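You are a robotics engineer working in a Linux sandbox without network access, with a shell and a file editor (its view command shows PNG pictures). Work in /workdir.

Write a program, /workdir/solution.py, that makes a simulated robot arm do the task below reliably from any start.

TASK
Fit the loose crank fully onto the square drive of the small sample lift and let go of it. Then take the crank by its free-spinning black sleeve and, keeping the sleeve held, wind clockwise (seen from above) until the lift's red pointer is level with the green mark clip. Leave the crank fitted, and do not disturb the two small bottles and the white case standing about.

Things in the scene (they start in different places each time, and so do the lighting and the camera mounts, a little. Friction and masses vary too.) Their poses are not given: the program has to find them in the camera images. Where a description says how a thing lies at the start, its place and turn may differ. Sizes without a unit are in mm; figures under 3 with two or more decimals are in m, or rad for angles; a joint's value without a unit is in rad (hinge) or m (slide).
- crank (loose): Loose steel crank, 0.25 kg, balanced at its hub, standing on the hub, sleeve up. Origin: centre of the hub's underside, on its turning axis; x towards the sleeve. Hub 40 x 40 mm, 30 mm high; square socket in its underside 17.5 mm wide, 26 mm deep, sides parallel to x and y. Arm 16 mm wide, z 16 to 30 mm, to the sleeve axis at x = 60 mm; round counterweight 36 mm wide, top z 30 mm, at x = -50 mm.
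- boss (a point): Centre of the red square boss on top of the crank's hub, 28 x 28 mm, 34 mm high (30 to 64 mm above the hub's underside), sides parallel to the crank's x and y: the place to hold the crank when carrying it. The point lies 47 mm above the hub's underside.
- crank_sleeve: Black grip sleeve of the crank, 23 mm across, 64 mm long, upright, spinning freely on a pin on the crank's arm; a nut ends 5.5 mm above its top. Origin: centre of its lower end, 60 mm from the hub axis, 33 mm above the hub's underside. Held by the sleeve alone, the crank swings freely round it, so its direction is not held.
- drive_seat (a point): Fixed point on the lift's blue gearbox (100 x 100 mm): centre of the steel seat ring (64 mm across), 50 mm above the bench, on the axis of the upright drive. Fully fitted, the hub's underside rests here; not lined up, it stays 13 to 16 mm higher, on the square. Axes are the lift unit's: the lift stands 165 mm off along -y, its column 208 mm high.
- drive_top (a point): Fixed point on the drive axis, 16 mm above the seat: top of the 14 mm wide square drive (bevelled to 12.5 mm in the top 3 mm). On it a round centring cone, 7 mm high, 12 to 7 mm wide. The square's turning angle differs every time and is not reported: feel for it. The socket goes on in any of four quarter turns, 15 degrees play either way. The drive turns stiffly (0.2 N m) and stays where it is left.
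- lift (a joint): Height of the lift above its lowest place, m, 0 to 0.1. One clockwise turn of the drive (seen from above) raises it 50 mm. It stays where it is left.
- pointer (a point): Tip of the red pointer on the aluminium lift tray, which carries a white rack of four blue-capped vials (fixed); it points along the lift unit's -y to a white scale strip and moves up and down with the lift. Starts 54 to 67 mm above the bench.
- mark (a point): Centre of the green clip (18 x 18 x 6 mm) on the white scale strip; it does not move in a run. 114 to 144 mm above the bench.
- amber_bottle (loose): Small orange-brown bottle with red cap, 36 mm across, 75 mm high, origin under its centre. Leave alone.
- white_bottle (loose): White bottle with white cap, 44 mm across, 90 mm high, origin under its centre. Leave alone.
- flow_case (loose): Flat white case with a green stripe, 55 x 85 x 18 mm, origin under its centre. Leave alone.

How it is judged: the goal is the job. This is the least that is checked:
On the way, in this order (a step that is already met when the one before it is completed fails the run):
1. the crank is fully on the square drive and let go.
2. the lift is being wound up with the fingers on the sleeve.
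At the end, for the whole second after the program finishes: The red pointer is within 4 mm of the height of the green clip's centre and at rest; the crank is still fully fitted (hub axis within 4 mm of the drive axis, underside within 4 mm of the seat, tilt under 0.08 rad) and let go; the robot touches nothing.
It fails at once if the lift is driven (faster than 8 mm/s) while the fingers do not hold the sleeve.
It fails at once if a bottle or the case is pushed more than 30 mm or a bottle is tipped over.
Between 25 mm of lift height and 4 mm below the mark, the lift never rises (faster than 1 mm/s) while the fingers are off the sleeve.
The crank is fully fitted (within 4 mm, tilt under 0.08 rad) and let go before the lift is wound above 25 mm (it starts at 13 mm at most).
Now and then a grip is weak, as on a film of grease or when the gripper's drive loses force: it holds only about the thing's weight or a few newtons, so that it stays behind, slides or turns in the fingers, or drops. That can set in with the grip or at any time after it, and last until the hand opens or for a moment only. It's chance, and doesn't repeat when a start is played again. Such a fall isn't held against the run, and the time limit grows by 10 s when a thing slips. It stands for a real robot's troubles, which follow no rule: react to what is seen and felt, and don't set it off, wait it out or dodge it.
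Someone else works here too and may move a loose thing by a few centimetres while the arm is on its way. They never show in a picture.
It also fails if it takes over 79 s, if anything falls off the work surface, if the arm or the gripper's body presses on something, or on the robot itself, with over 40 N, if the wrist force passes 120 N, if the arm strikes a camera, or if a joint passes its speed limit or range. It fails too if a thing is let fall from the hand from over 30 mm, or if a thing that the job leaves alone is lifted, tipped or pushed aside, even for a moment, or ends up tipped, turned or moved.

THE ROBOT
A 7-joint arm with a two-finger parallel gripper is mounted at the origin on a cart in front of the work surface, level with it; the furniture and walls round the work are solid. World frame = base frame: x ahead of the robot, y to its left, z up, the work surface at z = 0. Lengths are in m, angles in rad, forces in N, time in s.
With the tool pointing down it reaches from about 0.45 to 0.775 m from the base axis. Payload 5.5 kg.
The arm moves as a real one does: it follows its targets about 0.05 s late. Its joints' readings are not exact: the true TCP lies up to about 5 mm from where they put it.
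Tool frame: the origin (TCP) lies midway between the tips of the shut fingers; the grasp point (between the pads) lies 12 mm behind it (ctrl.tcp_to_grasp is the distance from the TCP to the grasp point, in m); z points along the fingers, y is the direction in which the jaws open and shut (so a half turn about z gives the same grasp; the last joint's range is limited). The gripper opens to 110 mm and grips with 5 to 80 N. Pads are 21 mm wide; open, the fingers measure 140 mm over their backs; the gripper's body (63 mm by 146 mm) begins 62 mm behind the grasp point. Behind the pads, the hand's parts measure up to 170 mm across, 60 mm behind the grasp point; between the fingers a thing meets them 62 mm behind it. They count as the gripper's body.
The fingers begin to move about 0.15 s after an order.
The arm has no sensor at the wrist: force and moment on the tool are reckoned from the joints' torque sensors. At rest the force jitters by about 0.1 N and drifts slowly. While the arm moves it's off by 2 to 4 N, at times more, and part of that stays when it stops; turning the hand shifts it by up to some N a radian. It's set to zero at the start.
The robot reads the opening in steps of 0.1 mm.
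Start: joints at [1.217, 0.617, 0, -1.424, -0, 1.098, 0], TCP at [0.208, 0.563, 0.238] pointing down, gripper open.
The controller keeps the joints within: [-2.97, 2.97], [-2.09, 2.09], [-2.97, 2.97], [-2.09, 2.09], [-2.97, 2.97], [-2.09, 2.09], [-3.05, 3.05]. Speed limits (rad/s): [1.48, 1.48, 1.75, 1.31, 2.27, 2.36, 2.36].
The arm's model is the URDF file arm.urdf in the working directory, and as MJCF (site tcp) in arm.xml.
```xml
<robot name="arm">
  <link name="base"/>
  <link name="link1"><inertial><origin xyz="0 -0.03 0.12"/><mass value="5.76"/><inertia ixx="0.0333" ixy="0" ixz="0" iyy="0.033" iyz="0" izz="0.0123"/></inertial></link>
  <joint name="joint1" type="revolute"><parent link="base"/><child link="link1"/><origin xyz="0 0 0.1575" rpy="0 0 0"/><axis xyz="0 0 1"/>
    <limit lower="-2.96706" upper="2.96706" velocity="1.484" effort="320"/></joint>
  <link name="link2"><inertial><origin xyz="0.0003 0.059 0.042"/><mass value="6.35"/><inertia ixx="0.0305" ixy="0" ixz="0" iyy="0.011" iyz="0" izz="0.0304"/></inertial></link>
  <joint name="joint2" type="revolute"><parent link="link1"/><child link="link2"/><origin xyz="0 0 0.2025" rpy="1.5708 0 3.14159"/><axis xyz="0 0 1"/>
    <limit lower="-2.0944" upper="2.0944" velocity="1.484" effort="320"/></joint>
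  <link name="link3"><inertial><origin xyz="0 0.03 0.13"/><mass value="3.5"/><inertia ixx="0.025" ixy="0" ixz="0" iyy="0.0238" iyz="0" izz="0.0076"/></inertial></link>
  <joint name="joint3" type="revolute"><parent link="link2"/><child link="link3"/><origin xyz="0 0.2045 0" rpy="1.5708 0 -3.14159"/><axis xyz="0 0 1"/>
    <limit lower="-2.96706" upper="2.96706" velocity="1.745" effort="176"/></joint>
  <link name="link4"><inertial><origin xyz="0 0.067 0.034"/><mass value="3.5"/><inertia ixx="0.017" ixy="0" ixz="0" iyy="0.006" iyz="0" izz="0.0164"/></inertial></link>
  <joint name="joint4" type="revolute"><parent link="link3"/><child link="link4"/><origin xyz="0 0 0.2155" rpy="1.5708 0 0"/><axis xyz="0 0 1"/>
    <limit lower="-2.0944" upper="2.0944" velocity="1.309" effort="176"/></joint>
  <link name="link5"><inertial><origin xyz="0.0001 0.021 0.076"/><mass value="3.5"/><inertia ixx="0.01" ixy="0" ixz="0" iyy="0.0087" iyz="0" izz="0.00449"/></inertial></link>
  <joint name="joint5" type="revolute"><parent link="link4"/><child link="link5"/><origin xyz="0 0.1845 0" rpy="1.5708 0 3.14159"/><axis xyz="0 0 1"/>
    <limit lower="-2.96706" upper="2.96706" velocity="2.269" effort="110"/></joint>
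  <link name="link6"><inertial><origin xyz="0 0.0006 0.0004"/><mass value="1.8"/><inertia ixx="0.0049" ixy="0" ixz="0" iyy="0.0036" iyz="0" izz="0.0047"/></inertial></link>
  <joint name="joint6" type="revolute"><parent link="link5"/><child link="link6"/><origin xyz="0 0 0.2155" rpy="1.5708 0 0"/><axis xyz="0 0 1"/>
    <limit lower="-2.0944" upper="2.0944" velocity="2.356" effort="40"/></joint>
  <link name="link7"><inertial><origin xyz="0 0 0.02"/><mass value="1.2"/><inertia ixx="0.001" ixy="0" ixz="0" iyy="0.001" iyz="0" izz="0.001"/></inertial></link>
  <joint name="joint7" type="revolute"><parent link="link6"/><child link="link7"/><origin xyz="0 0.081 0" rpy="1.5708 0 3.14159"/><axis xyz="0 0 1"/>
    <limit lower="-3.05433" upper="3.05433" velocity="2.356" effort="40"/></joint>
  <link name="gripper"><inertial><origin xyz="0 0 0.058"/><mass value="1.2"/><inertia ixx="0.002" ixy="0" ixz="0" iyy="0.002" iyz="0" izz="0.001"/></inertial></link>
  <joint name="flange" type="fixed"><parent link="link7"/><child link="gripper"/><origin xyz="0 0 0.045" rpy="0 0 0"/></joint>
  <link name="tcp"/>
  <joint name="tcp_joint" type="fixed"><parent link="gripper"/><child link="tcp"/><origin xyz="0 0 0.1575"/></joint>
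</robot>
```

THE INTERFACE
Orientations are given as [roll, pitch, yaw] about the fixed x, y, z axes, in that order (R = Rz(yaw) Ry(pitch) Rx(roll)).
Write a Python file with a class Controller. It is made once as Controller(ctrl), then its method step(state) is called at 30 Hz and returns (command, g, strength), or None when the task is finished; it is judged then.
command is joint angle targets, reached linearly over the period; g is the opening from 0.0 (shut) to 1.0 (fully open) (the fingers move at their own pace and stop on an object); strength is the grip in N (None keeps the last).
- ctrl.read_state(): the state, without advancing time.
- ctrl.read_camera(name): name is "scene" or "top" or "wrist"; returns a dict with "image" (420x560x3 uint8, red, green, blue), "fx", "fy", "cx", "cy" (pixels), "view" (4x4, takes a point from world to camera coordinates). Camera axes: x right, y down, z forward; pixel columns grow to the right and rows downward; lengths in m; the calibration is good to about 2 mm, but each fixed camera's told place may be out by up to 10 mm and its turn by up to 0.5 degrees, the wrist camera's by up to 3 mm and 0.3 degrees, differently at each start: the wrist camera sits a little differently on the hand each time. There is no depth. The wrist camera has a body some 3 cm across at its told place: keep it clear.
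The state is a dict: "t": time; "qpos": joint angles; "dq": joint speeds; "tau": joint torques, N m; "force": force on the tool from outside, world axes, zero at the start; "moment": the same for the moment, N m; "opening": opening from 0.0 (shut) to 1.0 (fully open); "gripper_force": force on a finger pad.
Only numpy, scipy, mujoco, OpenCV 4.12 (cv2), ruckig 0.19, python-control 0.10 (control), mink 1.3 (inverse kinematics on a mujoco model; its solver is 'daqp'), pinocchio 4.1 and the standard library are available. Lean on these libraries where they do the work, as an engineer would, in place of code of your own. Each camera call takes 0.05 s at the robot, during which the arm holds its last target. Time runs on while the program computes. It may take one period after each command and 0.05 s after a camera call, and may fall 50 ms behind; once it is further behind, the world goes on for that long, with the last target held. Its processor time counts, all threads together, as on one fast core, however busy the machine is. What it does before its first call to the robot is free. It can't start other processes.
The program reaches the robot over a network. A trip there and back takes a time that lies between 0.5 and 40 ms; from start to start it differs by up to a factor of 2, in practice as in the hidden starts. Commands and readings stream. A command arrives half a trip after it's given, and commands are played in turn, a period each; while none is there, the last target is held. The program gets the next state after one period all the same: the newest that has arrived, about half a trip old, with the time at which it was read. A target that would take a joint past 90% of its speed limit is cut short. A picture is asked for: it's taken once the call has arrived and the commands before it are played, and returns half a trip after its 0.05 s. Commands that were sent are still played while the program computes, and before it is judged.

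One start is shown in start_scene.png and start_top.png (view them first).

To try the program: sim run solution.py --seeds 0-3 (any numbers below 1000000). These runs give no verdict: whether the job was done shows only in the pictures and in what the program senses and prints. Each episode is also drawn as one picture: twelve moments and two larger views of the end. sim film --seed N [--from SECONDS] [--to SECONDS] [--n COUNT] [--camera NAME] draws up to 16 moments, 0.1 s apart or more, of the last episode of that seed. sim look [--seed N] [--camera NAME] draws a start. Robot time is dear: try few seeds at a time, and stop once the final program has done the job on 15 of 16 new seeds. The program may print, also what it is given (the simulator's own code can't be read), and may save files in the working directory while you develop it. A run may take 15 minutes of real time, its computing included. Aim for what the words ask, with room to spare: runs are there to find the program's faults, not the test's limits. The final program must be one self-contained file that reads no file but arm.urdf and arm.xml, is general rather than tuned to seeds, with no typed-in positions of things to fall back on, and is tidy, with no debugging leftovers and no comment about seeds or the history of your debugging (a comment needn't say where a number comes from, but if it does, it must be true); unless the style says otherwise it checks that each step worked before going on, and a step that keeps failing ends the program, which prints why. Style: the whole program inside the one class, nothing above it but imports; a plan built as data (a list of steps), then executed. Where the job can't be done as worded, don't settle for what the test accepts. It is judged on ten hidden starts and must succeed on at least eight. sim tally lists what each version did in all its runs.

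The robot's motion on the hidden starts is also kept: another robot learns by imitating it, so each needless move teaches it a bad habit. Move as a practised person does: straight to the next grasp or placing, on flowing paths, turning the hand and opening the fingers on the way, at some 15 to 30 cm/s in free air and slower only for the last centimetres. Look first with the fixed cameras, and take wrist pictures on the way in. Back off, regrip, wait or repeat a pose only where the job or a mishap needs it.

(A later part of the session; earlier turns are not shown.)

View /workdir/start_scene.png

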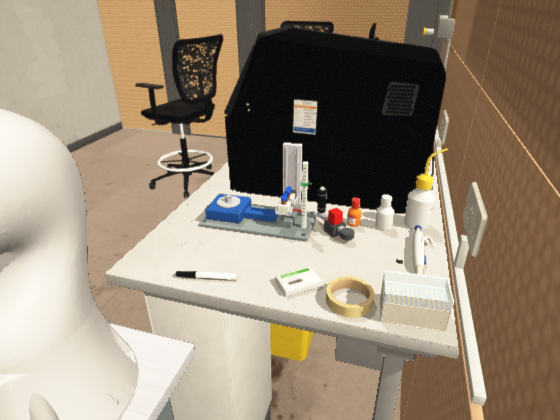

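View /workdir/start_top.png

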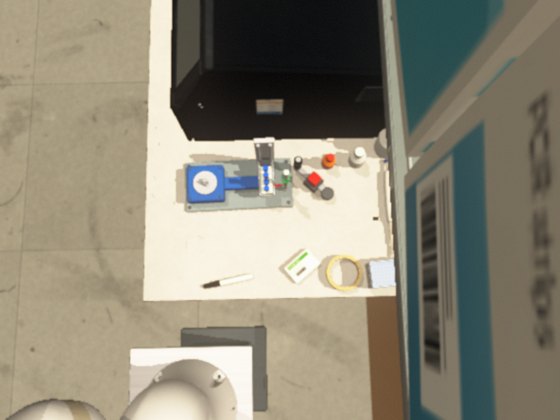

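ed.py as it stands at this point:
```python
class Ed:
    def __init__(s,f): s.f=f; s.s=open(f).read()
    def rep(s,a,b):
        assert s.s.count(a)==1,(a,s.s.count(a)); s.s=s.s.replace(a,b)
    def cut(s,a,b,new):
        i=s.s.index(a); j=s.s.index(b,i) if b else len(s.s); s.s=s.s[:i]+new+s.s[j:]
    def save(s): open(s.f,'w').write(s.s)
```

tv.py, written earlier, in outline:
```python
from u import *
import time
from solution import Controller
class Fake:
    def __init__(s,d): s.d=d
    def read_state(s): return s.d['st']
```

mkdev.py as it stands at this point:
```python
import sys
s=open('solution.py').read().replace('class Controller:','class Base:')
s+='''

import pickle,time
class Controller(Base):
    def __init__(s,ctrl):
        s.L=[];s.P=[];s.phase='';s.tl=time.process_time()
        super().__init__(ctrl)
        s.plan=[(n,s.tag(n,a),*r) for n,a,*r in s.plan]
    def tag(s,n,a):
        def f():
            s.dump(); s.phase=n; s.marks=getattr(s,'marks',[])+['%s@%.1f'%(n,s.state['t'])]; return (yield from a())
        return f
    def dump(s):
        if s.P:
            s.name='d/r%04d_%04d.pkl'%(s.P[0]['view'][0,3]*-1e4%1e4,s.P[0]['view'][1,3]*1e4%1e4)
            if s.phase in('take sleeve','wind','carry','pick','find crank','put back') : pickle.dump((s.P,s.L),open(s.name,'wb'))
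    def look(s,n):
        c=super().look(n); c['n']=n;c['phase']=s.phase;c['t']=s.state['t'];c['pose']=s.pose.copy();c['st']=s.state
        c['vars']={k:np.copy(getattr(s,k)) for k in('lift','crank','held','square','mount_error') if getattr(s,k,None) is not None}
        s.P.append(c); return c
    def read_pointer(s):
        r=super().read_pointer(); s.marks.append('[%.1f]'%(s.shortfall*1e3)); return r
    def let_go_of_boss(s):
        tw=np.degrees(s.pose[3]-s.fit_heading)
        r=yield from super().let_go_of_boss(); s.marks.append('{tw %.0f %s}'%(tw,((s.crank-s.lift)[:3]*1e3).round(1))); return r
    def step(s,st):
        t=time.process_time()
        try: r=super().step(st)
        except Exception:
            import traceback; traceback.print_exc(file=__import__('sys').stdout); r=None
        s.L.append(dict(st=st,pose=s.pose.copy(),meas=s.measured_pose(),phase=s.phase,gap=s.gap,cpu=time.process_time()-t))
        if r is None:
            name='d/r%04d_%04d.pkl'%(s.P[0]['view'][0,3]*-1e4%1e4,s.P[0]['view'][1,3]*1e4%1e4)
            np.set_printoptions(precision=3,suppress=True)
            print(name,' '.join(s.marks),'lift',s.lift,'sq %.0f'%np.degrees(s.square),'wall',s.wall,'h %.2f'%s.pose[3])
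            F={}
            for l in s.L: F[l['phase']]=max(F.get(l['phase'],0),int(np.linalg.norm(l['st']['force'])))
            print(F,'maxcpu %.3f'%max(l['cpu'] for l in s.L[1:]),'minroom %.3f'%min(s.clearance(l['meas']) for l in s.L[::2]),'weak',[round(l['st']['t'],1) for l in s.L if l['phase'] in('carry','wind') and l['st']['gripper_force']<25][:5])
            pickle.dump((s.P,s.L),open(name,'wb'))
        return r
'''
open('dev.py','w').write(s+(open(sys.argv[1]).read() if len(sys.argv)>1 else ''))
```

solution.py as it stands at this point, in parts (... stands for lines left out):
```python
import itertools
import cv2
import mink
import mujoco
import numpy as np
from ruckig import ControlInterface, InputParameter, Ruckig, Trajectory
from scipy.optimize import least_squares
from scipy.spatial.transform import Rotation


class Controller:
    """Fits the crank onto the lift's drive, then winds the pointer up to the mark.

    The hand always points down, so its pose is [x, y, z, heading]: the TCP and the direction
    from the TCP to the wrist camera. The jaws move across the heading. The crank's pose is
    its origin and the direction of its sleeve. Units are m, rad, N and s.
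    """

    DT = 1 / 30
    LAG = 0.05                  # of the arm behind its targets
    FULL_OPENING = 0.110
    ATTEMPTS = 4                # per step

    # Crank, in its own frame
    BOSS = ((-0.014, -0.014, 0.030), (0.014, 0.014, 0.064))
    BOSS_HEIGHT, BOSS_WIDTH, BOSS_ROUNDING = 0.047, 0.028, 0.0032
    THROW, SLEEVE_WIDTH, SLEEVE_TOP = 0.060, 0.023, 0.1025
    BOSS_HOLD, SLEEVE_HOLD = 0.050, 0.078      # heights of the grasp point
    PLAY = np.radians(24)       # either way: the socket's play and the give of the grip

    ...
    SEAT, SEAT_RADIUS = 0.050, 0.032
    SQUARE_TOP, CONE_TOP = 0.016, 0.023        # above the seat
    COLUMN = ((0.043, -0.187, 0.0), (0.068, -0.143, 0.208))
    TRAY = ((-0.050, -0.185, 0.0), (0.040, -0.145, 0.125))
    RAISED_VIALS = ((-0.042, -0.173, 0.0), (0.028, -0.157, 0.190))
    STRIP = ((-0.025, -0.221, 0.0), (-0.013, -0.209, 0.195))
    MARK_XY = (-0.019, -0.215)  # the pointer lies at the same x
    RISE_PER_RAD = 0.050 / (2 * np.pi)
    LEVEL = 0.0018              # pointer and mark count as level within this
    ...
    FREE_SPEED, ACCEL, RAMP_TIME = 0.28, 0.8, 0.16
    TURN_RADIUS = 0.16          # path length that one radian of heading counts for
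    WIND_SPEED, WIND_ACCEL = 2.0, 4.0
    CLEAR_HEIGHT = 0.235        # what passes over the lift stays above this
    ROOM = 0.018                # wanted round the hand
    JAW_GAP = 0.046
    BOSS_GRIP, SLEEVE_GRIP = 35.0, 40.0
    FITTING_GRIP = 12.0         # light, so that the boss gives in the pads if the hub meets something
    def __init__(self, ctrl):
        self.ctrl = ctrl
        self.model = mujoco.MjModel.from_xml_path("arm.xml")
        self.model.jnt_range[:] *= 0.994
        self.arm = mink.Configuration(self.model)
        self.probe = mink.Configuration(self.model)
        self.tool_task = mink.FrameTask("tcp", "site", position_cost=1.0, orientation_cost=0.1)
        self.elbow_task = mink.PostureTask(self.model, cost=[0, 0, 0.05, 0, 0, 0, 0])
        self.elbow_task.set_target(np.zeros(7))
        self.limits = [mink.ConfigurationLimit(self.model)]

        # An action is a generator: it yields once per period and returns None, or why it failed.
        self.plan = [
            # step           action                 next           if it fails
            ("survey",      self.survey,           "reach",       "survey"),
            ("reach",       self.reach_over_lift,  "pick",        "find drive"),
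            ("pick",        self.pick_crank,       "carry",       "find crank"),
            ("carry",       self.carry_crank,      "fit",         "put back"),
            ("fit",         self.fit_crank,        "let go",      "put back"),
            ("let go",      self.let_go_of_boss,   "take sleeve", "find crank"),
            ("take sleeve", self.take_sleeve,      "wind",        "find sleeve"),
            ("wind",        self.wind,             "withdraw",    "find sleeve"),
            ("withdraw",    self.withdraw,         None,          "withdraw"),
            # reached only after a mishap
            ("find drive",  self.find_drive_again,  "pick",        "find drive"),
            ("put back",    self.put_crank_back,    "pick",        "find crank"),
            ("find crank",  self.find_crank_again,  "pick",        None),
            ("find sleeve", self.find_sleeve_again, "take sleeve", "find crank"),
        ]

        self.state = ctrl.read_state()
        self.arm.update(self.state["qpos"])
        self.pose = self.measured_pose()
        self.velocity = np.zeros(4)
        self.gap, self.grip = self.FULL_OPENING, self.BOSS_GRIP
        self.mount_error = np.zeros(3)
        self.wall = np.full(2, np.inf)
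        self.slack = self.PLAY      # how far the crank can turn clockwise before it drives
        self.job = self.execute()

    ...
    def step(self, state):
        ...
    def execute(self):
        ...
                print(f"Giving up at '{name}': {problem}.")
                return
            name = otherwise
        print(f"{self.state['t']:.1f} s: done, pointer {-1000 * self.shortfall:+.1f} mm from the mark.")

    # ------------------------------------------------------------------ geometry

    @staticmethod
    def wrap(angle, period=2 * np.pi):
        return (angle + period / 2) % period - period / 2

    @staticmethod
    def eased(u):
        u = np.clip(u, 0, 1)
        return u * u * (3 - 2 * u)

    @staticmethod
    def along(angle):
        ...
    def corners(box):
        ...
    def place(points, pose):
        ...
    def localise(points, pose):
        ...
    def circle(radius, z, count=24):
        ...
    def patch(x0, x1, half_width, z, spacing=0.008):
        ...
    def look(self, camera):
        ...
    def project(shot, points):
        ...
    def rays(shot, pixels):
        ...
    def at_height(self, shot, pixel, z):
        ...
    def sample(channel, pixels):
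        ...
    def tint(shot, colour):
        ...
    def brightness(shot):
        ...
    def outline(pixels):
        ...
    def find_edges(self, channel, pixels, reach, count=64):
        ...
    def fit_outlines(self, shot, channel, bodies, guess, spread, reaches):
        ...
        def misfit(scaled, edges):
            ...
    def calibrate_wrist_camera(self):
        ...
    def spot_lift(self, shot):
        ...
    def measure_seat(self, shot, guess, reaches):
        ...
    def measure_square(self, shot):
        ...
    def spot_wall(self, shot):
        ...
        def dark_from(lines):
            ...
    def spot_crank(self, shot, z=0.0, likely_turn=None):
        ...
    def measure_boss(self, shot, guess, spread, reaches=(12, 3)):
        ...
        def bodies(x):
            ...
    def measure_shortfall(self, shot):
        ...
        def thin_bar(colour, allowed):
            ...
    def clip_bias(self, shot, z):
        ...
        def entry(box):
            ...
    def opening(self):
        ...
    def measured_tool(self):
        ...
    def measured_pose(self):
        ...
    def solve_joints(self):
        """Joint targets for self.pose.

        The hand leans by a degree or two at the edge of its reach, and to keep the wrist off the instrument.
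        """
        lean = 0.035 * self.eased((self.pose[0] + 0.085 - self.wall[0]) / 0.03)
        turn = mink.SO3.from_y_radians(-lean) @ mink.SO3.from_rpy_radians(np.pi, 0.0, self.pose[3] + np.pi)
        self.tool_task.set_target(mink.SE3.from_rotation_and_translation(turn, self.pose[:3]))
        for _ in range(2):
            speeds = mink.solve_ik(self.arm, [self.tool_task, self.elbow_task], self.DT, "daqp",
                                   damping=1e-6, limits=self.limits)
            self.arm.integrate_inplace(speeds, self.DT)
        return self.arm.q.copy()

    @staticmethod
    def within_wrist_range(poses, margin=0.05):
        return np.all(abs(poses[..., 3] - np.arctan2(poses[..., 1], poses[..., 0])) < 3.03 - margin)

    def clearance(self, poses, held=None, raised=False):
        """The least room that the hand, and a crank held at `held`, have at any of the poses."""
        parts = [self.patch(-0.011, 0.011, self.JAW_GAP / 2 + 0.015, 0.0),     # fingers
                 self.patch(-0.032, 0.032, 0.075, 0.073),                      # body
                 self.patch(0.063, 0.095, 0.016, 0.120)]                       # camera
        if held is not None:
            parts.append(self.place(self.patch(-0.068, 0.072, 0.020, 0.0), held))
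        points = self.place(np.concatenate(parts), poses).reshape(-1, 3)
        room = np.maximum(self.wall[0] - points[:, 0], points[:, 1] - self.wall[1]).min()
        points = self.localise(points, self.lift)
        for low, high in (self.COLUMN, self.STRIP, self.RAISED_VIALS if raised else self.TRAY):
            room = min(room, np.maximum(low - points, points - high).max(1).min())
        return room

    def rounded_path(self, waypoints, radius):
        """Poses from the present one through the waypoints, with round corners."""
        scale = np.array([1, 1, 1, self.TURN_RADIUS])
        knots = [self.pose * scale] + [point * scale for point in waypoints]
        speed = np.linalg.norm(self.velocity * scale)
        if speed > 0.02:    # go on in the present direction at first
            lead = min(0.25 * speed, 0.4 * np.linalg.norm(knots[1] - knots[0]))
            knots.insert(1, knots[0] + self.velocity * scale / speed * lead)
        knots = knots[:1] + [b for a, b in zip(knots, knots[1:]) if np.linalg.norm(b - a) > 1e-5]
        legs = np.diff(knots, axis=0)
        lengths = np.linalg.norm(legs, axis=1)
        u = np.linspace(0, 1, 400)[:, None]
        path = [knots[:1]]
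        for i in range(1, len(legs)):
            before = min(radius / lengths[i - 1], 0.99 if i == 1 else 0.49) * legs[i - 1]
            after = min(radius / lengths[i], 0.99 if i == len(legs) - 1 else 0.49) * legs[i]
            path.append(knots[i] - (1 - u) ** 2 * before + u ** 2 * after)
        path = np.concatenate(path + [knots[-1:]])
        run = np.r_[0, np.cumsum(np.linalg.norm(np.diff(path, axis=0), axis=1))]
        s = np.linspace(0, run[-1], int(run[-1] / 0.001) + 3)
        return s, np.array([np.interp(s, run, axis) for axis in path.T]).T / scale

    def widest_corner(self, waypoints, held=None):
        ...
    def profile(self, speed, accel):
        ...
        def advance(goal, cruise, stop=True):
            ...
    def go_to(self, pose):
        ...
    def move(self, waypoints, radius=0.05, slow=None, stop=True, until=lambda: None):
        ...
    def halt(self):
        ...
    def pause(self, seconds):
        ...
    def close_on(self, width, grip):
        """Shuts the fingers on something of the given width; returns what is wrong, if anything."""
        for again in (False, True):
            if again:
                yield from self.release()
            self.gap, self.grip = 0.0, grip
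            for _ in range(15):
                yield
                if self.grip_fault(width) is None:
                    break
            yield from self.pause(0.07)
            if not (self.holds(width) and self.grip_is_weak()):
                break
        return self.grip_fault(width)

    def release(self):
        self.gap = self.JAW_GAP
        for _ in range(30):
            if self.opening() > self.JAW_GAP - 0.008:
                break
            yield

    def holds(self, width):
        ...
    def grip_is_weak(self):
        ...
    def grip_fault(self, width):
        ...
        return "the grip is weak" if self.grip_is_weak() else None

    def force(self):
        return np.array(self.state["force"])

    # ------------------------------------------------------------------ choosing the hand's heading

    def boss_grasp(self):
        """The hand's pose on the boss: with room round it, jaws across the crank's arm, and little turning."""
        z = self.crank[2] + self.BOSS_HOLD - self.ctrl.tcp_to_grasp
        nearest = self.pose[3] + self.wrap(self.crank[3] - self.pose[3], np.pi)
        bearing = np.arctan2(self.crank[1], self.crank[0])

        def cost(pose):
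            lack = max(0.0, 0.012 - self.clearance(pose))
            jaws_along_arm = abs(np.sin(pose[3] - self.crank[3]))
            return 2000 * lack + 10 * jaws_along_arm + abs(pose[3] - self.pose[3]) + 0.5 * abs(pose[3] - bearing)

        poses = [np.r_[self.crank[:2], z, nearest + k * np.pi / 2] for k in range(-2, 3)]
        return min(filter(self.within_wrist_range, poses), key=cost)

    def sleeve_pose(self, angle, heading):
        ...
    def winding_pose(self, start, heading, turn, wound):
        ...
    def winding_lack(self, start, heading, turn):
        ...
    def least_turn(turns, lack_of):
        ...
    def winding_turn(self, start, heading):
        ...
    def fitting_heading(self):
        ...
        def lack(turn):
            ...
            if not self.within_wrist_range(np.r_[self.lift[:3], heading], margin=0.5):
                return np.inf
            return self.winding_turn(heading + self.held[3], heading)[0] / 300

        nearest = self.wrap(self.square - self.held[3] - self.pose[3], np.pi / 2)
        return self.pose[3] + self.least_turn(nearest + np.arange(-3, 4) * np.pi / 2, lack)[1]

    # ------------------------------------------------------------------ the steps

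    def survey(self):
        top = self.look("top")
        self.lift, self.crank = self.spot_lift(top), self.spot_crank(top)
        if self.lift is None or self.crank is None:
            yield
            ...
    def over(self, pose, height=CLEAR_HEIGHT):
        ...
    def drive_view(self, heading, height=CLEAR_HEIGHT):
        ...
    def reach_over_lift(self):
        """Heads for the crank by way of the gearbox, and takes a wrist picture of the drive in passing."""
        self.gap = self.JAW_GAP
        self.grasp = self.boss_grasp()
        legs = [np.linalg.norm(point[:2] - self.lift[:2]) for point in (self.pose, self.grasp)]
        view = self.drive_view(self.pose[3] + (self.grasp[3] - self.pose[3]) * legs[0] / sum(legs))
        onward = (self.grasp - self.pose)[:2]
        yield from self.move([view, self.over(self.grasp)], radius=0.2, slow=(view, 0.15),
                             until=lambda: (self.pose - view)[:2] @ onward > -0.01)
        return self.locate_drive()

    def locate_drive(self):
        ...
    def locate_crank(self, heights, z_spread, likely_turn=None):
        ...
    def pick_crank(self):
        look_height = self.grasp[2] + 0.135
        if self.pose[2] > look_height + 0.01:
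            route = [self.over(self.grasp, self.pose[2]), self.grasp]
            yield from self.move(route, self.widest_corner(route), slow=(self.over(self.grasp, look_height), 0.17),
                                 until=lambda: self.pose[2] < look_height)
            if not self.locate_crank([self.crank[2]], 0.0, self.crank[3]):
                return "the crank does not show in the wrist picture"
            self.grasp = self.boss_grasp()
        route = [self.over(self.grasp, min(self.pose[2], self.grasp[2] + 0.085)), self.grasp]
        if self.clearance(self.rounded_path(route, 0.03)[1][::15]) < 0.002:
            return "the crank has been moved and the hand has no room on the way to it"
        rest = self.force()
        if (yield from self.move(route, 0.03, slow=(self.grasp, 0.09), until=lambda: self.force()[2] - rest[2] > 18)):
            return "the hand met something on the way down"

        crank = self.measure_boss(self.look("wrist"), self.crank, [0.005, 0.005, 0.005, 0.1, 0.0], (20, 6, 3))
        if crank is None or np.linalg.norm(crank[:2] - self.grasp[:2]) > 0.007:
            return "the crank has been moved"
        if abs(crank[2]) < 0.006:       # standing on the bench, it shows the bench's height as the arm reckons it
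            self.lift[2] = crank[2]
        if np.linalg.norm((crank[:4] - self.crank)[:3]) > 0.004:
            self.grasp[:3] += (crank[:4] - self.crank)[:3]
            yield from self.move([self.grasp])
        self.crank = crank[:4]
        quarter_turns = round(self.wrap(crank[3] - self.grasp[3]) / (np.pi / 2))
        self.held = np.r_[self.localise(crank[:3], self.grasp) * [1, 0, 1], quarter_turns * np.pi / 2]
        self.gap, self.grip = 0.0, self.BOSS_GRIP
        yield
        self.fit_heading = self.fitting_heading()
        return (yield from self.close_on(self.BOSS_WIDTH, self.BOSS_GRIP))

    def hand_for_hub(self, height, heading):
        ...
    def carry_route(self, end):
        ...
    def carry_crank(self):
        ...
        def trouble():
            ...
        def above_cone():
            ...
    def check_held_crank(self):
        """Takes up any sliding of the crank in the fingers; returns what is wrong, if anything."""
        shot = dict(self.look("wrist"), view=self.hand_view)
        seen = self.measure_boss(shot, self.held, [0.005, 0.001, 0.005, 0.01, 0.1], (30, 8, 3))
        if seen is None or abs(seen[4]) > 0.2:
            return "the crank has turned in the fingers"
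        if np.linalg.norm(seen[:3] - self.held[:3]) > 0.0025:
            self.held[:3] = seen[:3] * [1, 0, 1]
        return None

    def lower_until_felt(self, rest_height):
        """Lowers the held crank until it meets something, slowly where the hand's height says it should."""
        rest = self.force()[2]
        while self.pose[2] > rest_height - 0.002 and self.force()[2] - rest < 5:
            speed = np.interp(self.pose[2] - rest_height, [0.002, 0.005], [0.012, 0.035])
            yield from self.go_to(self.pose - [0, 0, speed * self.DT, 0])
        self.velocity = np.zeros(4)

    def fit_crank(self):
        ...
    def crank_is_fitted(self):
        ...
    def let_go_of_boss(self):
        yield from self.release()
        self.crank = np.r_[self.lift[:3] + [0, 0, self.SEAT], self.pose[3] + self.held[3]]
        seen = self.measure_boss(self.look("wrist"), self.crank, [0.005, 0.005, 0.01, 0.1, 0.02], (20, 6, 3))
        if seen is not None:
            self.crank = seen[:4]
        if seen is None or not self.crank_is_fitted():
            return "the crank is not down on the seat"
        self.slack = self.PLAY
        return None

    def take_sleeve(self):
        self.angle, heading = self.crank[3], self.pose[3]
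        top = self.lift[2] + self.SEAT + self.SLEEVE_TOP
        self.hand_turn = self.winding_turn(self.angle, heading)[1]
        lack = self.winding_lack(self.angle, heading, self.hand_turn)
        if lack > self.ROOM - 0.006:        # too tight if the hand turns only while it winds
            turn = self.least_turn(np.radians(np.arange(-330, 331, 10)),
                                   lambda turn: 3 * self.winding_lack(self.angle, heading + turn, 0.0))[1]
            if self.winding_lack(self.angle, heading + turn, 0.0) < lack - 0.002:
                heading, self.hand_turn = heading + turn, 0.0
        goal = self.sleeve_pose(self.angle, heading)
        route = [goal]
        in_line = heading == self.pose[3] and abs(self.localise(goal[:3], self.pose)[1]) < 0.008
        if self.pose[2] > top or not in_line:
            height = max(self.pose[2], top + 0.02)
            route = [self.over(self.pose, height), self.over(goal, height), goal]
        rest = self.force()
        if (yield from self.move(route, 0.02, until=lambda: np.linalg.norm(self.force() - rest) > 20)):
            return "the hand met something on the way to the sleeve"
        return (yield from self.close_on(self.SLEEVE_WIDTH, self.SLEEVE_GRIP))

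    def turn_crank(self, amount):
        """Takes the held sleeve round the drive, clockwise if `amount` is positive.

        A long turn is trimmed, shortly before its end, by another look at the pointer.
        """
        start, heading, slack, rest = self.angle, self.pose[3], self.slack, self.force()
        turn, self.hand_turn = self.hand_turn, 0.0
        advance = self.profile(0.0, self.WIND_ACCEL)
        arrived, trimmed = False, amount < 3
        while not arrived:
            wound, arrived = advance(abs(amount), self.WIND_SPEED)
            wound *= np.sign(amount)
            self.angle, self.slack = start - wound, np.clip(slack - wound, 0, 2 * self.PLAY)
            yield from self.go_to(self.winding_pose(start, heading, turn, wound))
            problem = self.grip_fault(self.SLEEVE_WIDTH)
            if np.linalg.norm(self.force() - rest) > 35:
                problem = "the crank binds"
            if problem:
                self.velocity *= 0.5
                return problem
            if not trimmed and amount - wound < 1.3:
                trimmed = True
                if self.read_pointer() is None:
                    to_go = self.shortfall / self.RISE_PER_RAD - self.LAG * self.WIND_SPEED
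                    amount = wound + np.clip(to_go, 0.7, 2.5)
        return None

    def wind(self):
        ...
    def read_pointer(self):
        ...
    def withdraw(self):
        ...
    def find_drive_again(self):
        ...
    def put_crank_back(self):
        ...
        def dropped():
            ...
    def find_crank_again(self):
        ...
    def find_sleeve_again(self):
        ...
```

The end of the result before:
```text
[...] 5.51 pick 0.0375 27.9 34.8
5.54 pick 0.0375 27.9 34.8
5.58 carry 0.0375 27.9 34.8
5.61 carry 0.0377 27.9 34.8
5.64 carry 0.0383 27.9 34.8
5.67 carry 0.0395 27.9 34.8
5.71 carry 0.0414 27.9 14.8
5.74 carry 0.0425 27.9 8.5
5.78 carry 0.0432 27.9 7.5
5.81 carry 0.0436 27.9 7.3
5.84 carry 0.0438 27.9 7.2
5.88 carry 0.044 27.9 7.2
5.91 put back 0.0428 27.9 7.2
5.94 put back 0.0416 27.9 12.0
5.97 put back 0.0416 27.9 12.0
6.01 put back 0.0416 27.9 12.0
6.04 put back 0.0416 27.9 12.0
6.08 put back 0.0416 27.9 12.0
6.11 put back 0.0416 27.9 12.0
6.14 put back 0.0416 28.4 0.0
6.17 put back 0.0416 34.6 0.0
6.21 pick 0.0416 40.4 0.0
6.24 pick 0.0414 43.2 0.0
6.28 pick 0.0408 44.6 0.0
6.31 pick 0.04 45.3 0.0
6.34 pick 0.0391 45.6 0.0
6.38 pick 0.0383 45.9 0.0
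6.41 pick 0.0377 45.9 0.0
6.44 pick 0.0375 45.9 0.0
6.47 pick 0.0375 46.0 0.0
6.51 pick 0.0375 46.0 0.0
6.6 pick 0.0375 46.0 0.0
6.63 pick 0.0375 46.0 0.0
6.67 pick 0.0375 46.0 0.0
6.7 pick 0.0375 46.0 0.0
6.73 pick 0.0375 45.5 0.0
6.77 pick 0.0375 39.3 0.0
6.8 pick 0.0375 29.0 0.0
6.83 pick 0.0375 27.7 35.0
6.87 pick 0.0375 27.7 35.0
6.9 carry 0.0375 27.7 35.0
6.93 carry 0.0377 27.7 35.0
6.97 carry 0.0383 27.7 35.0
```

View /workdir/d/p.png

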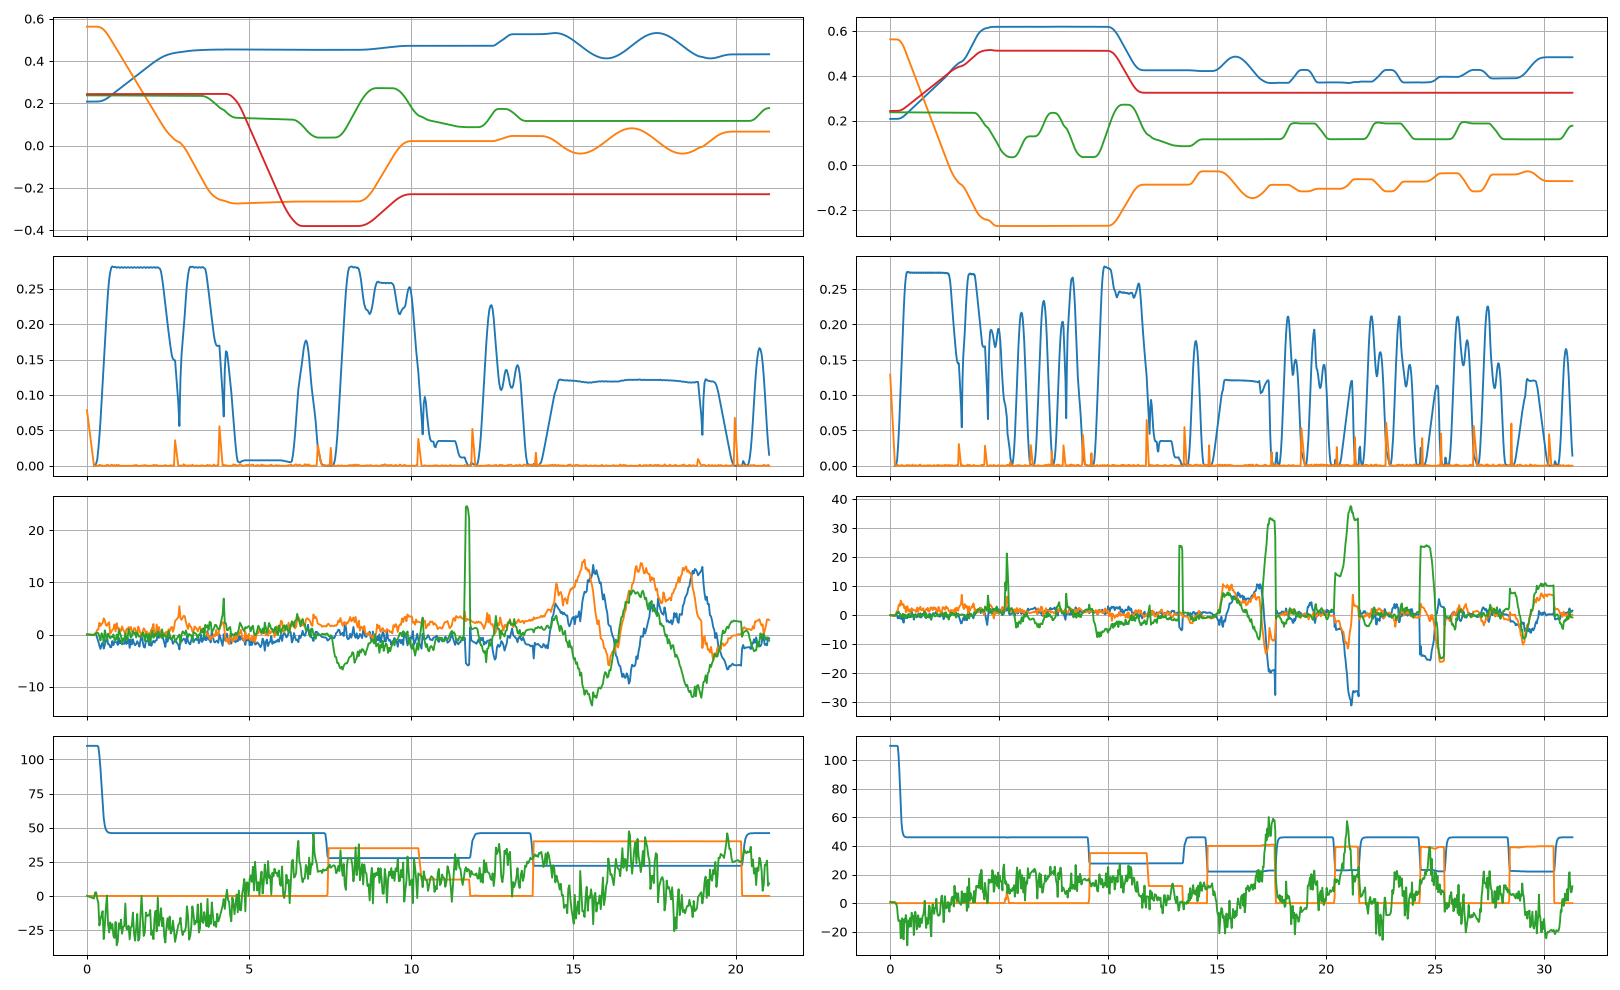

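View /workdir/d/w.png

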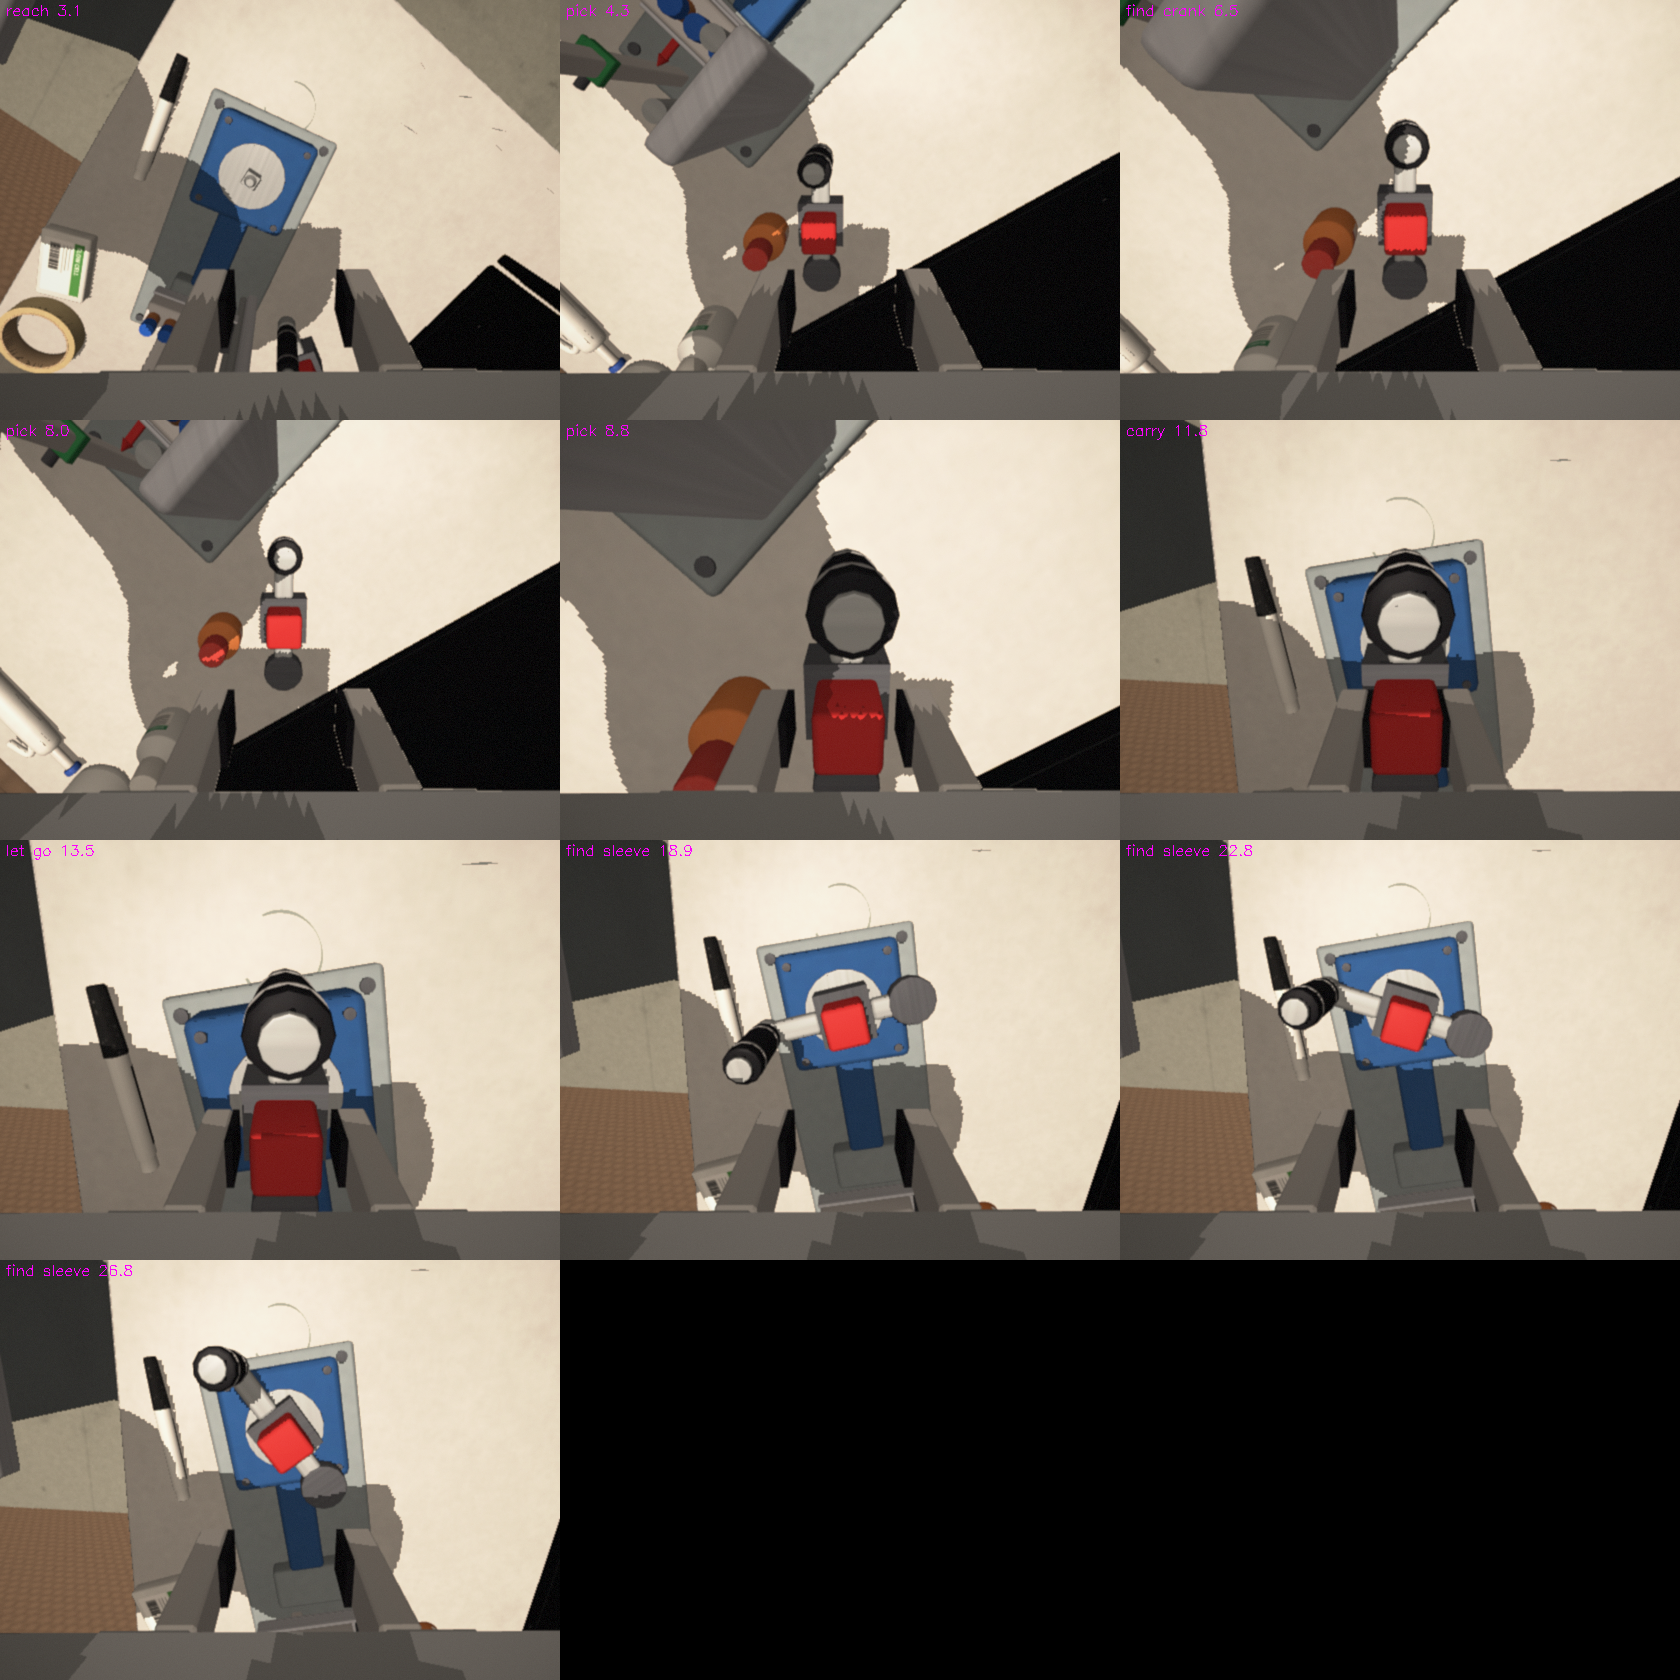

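```bash
cd /workdir; python - <<'E'
from ed import Ed
e=Ed('solution.py');rep=e.rep;cut=e.cut
rep('''    The hand always points down, so its pose is [x, y, z, heading]: the TCP and the direction
    from the TCP to the wrist camera. The jaws move across the heading. The crank's pose is
    its origin and the direction of its sleeve. Units are m, rad, N and s.''','''    The hand points down, so its pose is [x, y, z, heading]: the TCP and the direction from the
    TCP to the wrist camera. The jaws move across the heading. On the sleeve the hand may also
    lean about the jaws' axis. The crank's pose is its origin and the direction of its sleeve.
    Units are m, rad, N and s.''')
cut("    @staticmethod\n    def eased","    @staticmethod\n    def along","")
cut('''        """Joint targets for self.pose.''',"        for _ in range(2):",'''        """Joint targets for self.pose, with the hand leaning about its grasp point."""
        self.lean += np.clip(0.3 * (self.wanted_lean - self.lean), -0.008, 0.008)
        turn = mink.SO3.from_rpy_radians(np.pi, -self.lean, self.pose[3] + np.pi)
        back = self.ctrl.tcp_to_grasp
        tcp = self.pose[:3] + [0, 0, back] + turn.apply(np.array([0, 0, back]))
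        self.tool_task.set_target(mink.SE3.from_rotation_and_translation(turn, tcp))
''')
rep("        self.wall = np.full(2, np.inf)\n","        self.lean = self.wanted_lean = 0.0      # positive moves the wrist along the heading\n")
rep("margin=0.05","margin=0.08")
cut("    def clearance(self","    def rounded_path",'''    def clearance(self, poses, held=None, lean=0.0, raised=False):
        """The least room that the hand, and a crank held at `held`, have at any of the poses."""
        parts = [self.patch(-0.011, 0.011, self.JAW_GAP / 2 + 0.015, 0.0),     # fingers
                 self.patch(-0.032, 0.032, 0.075, 0.073),                      # body
                 self.patch(0.063, 0.095, 0.016, 0.120)]                       # camera
        if held is not None:
            parts.append(self.place(self.patch(-0.068, 0.072, 0.020, 0.0), held))
        points = self.place(Rotation.from_rotvec([0, lean, 0]).apply(np.concatenate(parts)), poses).reshape(-1, 3)
        room = np.maximum(self.wall[0] - points[:, 0], points[:, 1] - self.wall[1]).min()
        points = self.localise(points, self.lift).T.copy()
        for box in (self.COLUMN, self.STRIP, self.RAISED_VIALS if raised else self.TRAY):
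            low, high = np.array(box)[..., None]
            room = min(room, np.maximum(low - points, points - high).max(0).min())
        return room

''')
cut("    def boss_grasp","    # ------------------------------------------------------------------ the steps",'''    def boss_grasp(self, spare=0.0):
        """The hand's pose on the boss, if possible with `spare` room in case the crank is moved.

        Jaws that work along the crank's arm stay within its outline, and so clear of any bottle beside it.
        """
        z = self.crank[2] + self.BOSS_HOLD - self.ctrl.tcp_to_grasp
        nearest = self.pose[3] + self.wrap(self.crank[3] - self.pose[3], np.pi / 2)
        bearing = np.arctan2(self.crank[1], self.crank[0])

        def cost(pose):
            room, jaws_across_arm = self.clearance(pose), abs(np.cos(pose[3] - self.crank[3]))
            return (5000 * max(0.0, 0.006 - room) + 100 * max(0.0, spare - room) + 10 * jaws_across_arm
                    + abs(pose[3] - self.pose[3]) + 0.5 * abs(pose[3] - bearing))

        poses = [np.r_[self.crank[:2], z, nearest + k * np.pi / 2] for k in range(-4, 5)]
        return min(filter(self.within_wrist_range, poses), key=cost)

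    def sleeve_pose(self, angle, heading):
        z = self.lift[2] + self.SEAT + self.SLEEVE_HOLD - self.ctrl.tcp_to_grasp
        return np.r_[self.lift[:2], z, heading] + self.THROW * self.along(angle)

    def rate_winding_grips(self):
        """Rows of [heading, lean, cost]: how well the hand can go right round the drive in each attitude.

        The lean keeps the wrist within the arm's inner reach and off the instrument.
        """
        circle = np.array([self.sleeve_pose(angle, 0.0) for angle in np.radians(np.arange(0, 360, 20))])
        leans = np.linspace(-0.2, 0.2, 41)
        grips = []
        for heading in np.radians(np.arange(-200, 200, 10)):
            poses = circle + [0, 0, 0, heading]
            if not self.within_wrist_range(poses):
                continue
            wrists = poses[:, :2] + self.WRIST_LENGTH * np.sin(leans)[:, None, None] * self.along(heading)[:2]
            too_near = (self.INNER_REACH - np.linalg.norm(wrists, axis=2).min(1)).clip(0)
            too_far = (wrists[..., 0].max(1) + self.WRIST_RADIUS - self.wall[0]).clip(0)
            strain = 150 * (too_near + too_far) + 3 * abs(leans)
            lean = leans[strain.argmin()]
            lack = max(0.0, self.ROOM - self.clearance(poses, lean=lean, raised=True))
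            grips.append([heading, lean, strain.min() + 300 * lack])
        return np.array(grips)

    def winding_grip(self, heading):
        """The best [heading, lean, cost] for winding, counting the turn from the given heading as cost."""
        grips = self.winding_grips + np.outer(abs(self.winding_grips[:, 0] - heading), [0, 0, 1])
        return grips[grips[:, 2].argmin()]

    def fitting_heading(self):
        """Of the headings at which the socket matches the square, the best for carrying and winding."""
        nearest = self.pose[3] + self.wrap(self.square - self.pose[3], np.pi / 2)
        headings = [heading for heading in nearest + np.arange(-4, 5) * np.pi / 2
                    if self.within_wrist_range(np.r_[self.lift[:3], heading], margin=0.5)]
        return min(headings, key=lambda heading: 0.7 * abs(heading - self.pose[3]) + self.winding_grip(heading)[2])

''')
rep("    # Crank, in its own frame","    WRIST_LENGTH, WRIST_RADIUS = 0.271, 0.075      # from the grasp point to the wrist's centre; round it\n    INNER_REACH = 0.415         # of the wrist from the base axis, at the height of winding\n\n    # Crank, in its own frame")
rep("        self.grasp = self.boss_grasp()\n        legs","        self.grasp = self.boss_grasp(spare=0.04)\n        legs")
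rep("        self.fit_heading = self.fitting_heading()\n","        self.winding_grips = self.rate_winding_grips()      # worked out while the fingers close\n        self.fit_heading = self.fitting_heading()\n")
rep("seen = self.measure_boss(shot, self.held, [","seen = self.measure_boss(shot, np.r_[self.held[:3], 0.0], [")
cut("    def take_sleeve","        rest = self.force()\n        if (yield from self.move(route, 0.02",'''    def take_sleeve(self):
        self.angle = self.crank[3]
        heading, self.wanted_lean, _ = self.winding_grip(self.pose[3])
        goal = self.sleeve_pose(self.angle, heading)
        height = max(self.pose[2], self.lift[2] + self.SEAT + self.SLEEVE_TOP + 0.02)
        route = [self.over(self.pose, height), self.over(goal, height), goal]
''')
rep("self.move(route, 0.02, until","self.move(route, 0.03, until")
rep("        turn, self.hand_turn = self.hand_turn, 0.0\n","")
rep("self.go_to(self.winding_pose(start, heading, turn, wound))","self.go_to(self.sleeve_pose(self.angle, heading))")
rep('''        self.gap = self.JAW_GAP
        yield from self.move([self.drive_view(self.pose[3], height)])''','''        self.gap = self.JAW_GAP
        yield from self.move([self.drive_view(self.pose[3], height)])''')
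rep('''        yield from self.release()
        spots =''','''        yield from self.release()
        self.wanted_lean = 0.0
        spots =''')
e.save()
e=Ed('mkdev.py');e.rep("'h %.2f'%s.pose[3])","'h %.2f lean %.2f'%(s.pose[3],s.lean),'held',getattr(s,'held',0))");e.rep("s.clearance(l['meas'])","s.clearance(l['meas'],lean=l['lean'])");e.rep("gap=s.gap,","gap=s.gap,lean=s.lean,");e.save()
E
cat > tv5.py <<'E'
from tv import *
import os
D=[pickle.load(open(f,'rb')) for f in sorted(glob.glob('d/g*.pkl'))]
for f in sorted(glob.glob('d/r*.pkl'),key=os.path.getmtime)[-6:]:
    P,L=pickle.load(open(f,'rb'));D.append(dict(D[0],top=P[0],scene=P[2]))
for d in D:
    C=Controller(Fake(d));list(C.survey());t=time.process_time();C.winding_grips=C.rate_winding_grips();t=time.process_time()-t
    g=C.boss_grasp(.04);C.pose=g;C.square=np.random.rand()*1.5;h=C.fitting_heading();w=C.winding_grip(h)
    ps=np.array([C.sleeve_pose(a,w[0]) for a in np.arange(0,6.3,.2)])
    print(C.lift,'grasp h %.2f room %.3f across %.0f'%(g[3],C.clearance(g),abs(np.cos(g[3]-C.crank[3]))),'fit %.2f'%h,w,'%.3f'%C.clearance(ps,lean=w[1],raised=True),round(t,3))
C.pose=np.array([.5,0,.12,0.]);C.wanted_lean=C.lean=.15
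for i in range(60):q=C.solve_joints()
print(C.arm.get_transform_frame_to_world('link6','body').translation(),C.arm.get_transform_frame_to_world('tcp','site').translation())
E
OMP_NUM_THREADS=1 python tv5.py
```

```text
[ 0.5133 -0.0505  0.      0.2122] grasp h 1.50 room 0.049 across 0 fit 1.61 [1.5708 0.     0.0425] 0.036 0.025
[ 0.5682 -0.0055  0.      0.1285] grasp h 1.01 room 0.040 across 0 fit 1.14 [2.618  0.     1.4766] 0.018 0.027
[ 0.5017  0.0209  0.     -0.201 ] grasp h -0.80 room 0.080 across 0 fit -0.74 [-0.8727  0.      0.1343] 0.019 0.025
[ 0.4783 -0.0904  0.      0.2327] grasp h -0.10 room 0.022 across 0 fit 0.15 [-0.5236  0.      0.6716] 0.021 0.025
[ 0.4827  0.0289  0.     -0.2229] grasp h -1.29 room 0.059 across 0 fit -2.20 [-2.2689  0.      0.066 ] 0.020 0.025
[ 0.5481  0.0187  0.     -0.1256] grasp h 1.78 room 0.052 across 0 fit 1.40 [1.3963 0.     0.0068] 0.021 0.025
[ 0.5197 -0.0069  0.     -0.0586] grasp h -0.80 room 0.061 across 0 fit -0.96 [-0.8727  0.      0.0849] 0.022 0.025
[ 0.477  -0.019   0.      0.2066] grasp h -0.59 room 0.041 across 0 fit -0.23 [-0.5236  0.      0.2925] 0.020 0.026
[ 0.486  -0.0687  0.     -0.2352] grasp h -0.80 room 0.045 across 0 fit -0.84 [-0.8727  0.      0.0985] 0.018 0.025
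[ 0.529   0.0483  0.     -0.1821] grasp h 1.15 room 0.064 across 0 fit 1.71 [1.7453 0.     0.0378] 0.041 0.024
[0.5942 0.0464 0.     0.0173] grasp h 0.17 room 0.040 across 0 fit 1.95 [2.618  0.03   0.7556] 0.018 0.024
[ 0.5449 -0.0267  0.      0.1423] grasp h 1.43 room 0.042 across 0 fit 2.23 [2.2689 0.     0.0398] 0.028 0.025
[0.5342 0.0173 0.     0.1793] grasp h 2.13 room 0.104 across 0 fit 1.49 [1.5708 0.     0.0822] 0.038 0.026
[0.5381 0.0465 0.     0.1799] grasp h -1.01 room 0.036 across 0 fit -1.53 [-1.5708  0.      0.0426] 0.027 0.025
[ 0.5014 -0.0007  0.     -0.172 ] grasp h 0.73 room 0.025 across 0 fit 0.90 [0.8727 0.     0.1255] 0.018 0.025
[ 0.5702  0.0058  0.     -0.2278] grasp h 1.22 room 0.053 across 0 fit 1.05 [2.618  0.     3.7395] 0.010 0.025
[0.5352 0.0591 0.     0.017 ] grasp h 0.52 room 0.139 across 0 fit 1.10 [1.2217 0.     0.121 ] 0.026 0.025
[ 0.5479 -0.0904  0.     -0.0819] grasp h 0.45 room 0.012 across 0 fit 1.71 [1.5708 0.     0.1421] 0.021 0.026
[ 0.5131  0.0332  0.     -0.0092] grasp h -0.17 room 0.043 across 0 fit -0.48 [-0.6981  0.      0.2168] 0.019 0.024
[ 0.554  -0.044   0.      0.2205] grasp h 0.45 room 0.047 across 0 fit 1.46 [1.3963 0.     0.0647] 0.023 0.024
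[ 0.58   -0.0656  0.      0.0086] grasp h 1.08 room 0.023 across 0 fit -1.72 [-2.7925  0.03    2.5335] 0.012 0.024
[ 0.5571  0.0504  0.     -0.2083] grasp h -0.73 room 0.102 across 0 fit -0.85 [-0.8727  0.      0.0204] 0.018 0.025
[ 0.5744 -0.0146  0.      0.068 ] grasp h -1.29 room 0.056 across 0 fit -1.46 [-2.7925  0.      3.0109] 0.013 0.026
[ 0.5806 -0.0439  0.     -0.1331] grasp h 0.87 room 0.038 across 0 fit 2.16 [2.618  0.03   3.9382] 0.007 0.025
[ 0.4609  0.058   0.     -0.001 ] grasp h 0.59 room 0.048 across 0 fit 1.09 [1.0472 0.06   0.2188] 0.022 0.025
[ 0.5536  0.0095  0.     -0.0683] grasp h -0.24 room 0.020 across 0 fit -0.49 [-0.8727  0.      2.9083] 0.006 0.026
[ 0.4688  0.04    0.     -0.0164] grasp h -1.71 room 0.056 across 0 fit -2.00 [-2.0944 -0.03    0.1852] 0.021 0.025
[ 0.5227  0.0456  0.     -0.0913] grasp h 1.15 room 0.038 across 0 fit 1.13 [1.0472 0.     0.0801] 0.023 0.025
[ 0.5609  0.0281  0.     -0.2297] grasp h 0.45 room 0.082 across 0 fit 0.40 [0.6981 0.     1.9422] 0.012 0.026
[ 0.5345 -0.0394  0.     -0.1194] grasp h -0.10 room 0.014 across 0 fit -1.03 [-1.0472  0.      0.0179] 0.026 0.024
[0.4925 0.0266 0.     0.0456] grasp h -1.01 room 0.036 across 0 fit -0.90 [-0.8727  0.      0.0271] 0.026 0.024
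[ 0.5896  0.0312  0.     -0.0212] grasp h 0.59 room 0.041 across 0 fit 2.20 [2.618  0.01   0.7711] 0.016 0.026
[ 0.475   0.0439  0.     -0.092 ] grasp h 1.22 room 0.012 across 0 fit 1.21 [1.2217 0.     0.0079] 0.033 0.026
[ 0.4709 -0.0227  0.     -0.1299] grasp h 1.99 room 0.026 across 0 fit 2.40 [ 2.2689 -0.02    0.1862] 0.019 0.025
[ 0.5242 -0.0485  0.      0.1743] grasp h -1.92 room 0.051 across 0 fit -0.93 [-0.8727  0.      0.0552] 0.027 0.025
[ 0.4526  0.0415  0.     -0.0505] grasp h -0.87 room 0.121 across 0 fit -1.30 [-1.9199 -0.16    1.0953] 0.037 0.025
[ 0.521  -0.0805  0.      0.0963] grasp h -0.80 room 0.046 across 0 fit -0.90 [-0.8727  0.      0.0224] 0.027 0.029
[ 0.4259 -0.082   0.      0.2233] grasp h 1.01 room 0.009 across 0 fit 1.62 [ 2.2689 -0.19    1.2398] 0.023 0.027
[ 0.5405 -0.      0.4005] [0.4981 0.     0.1201]
```

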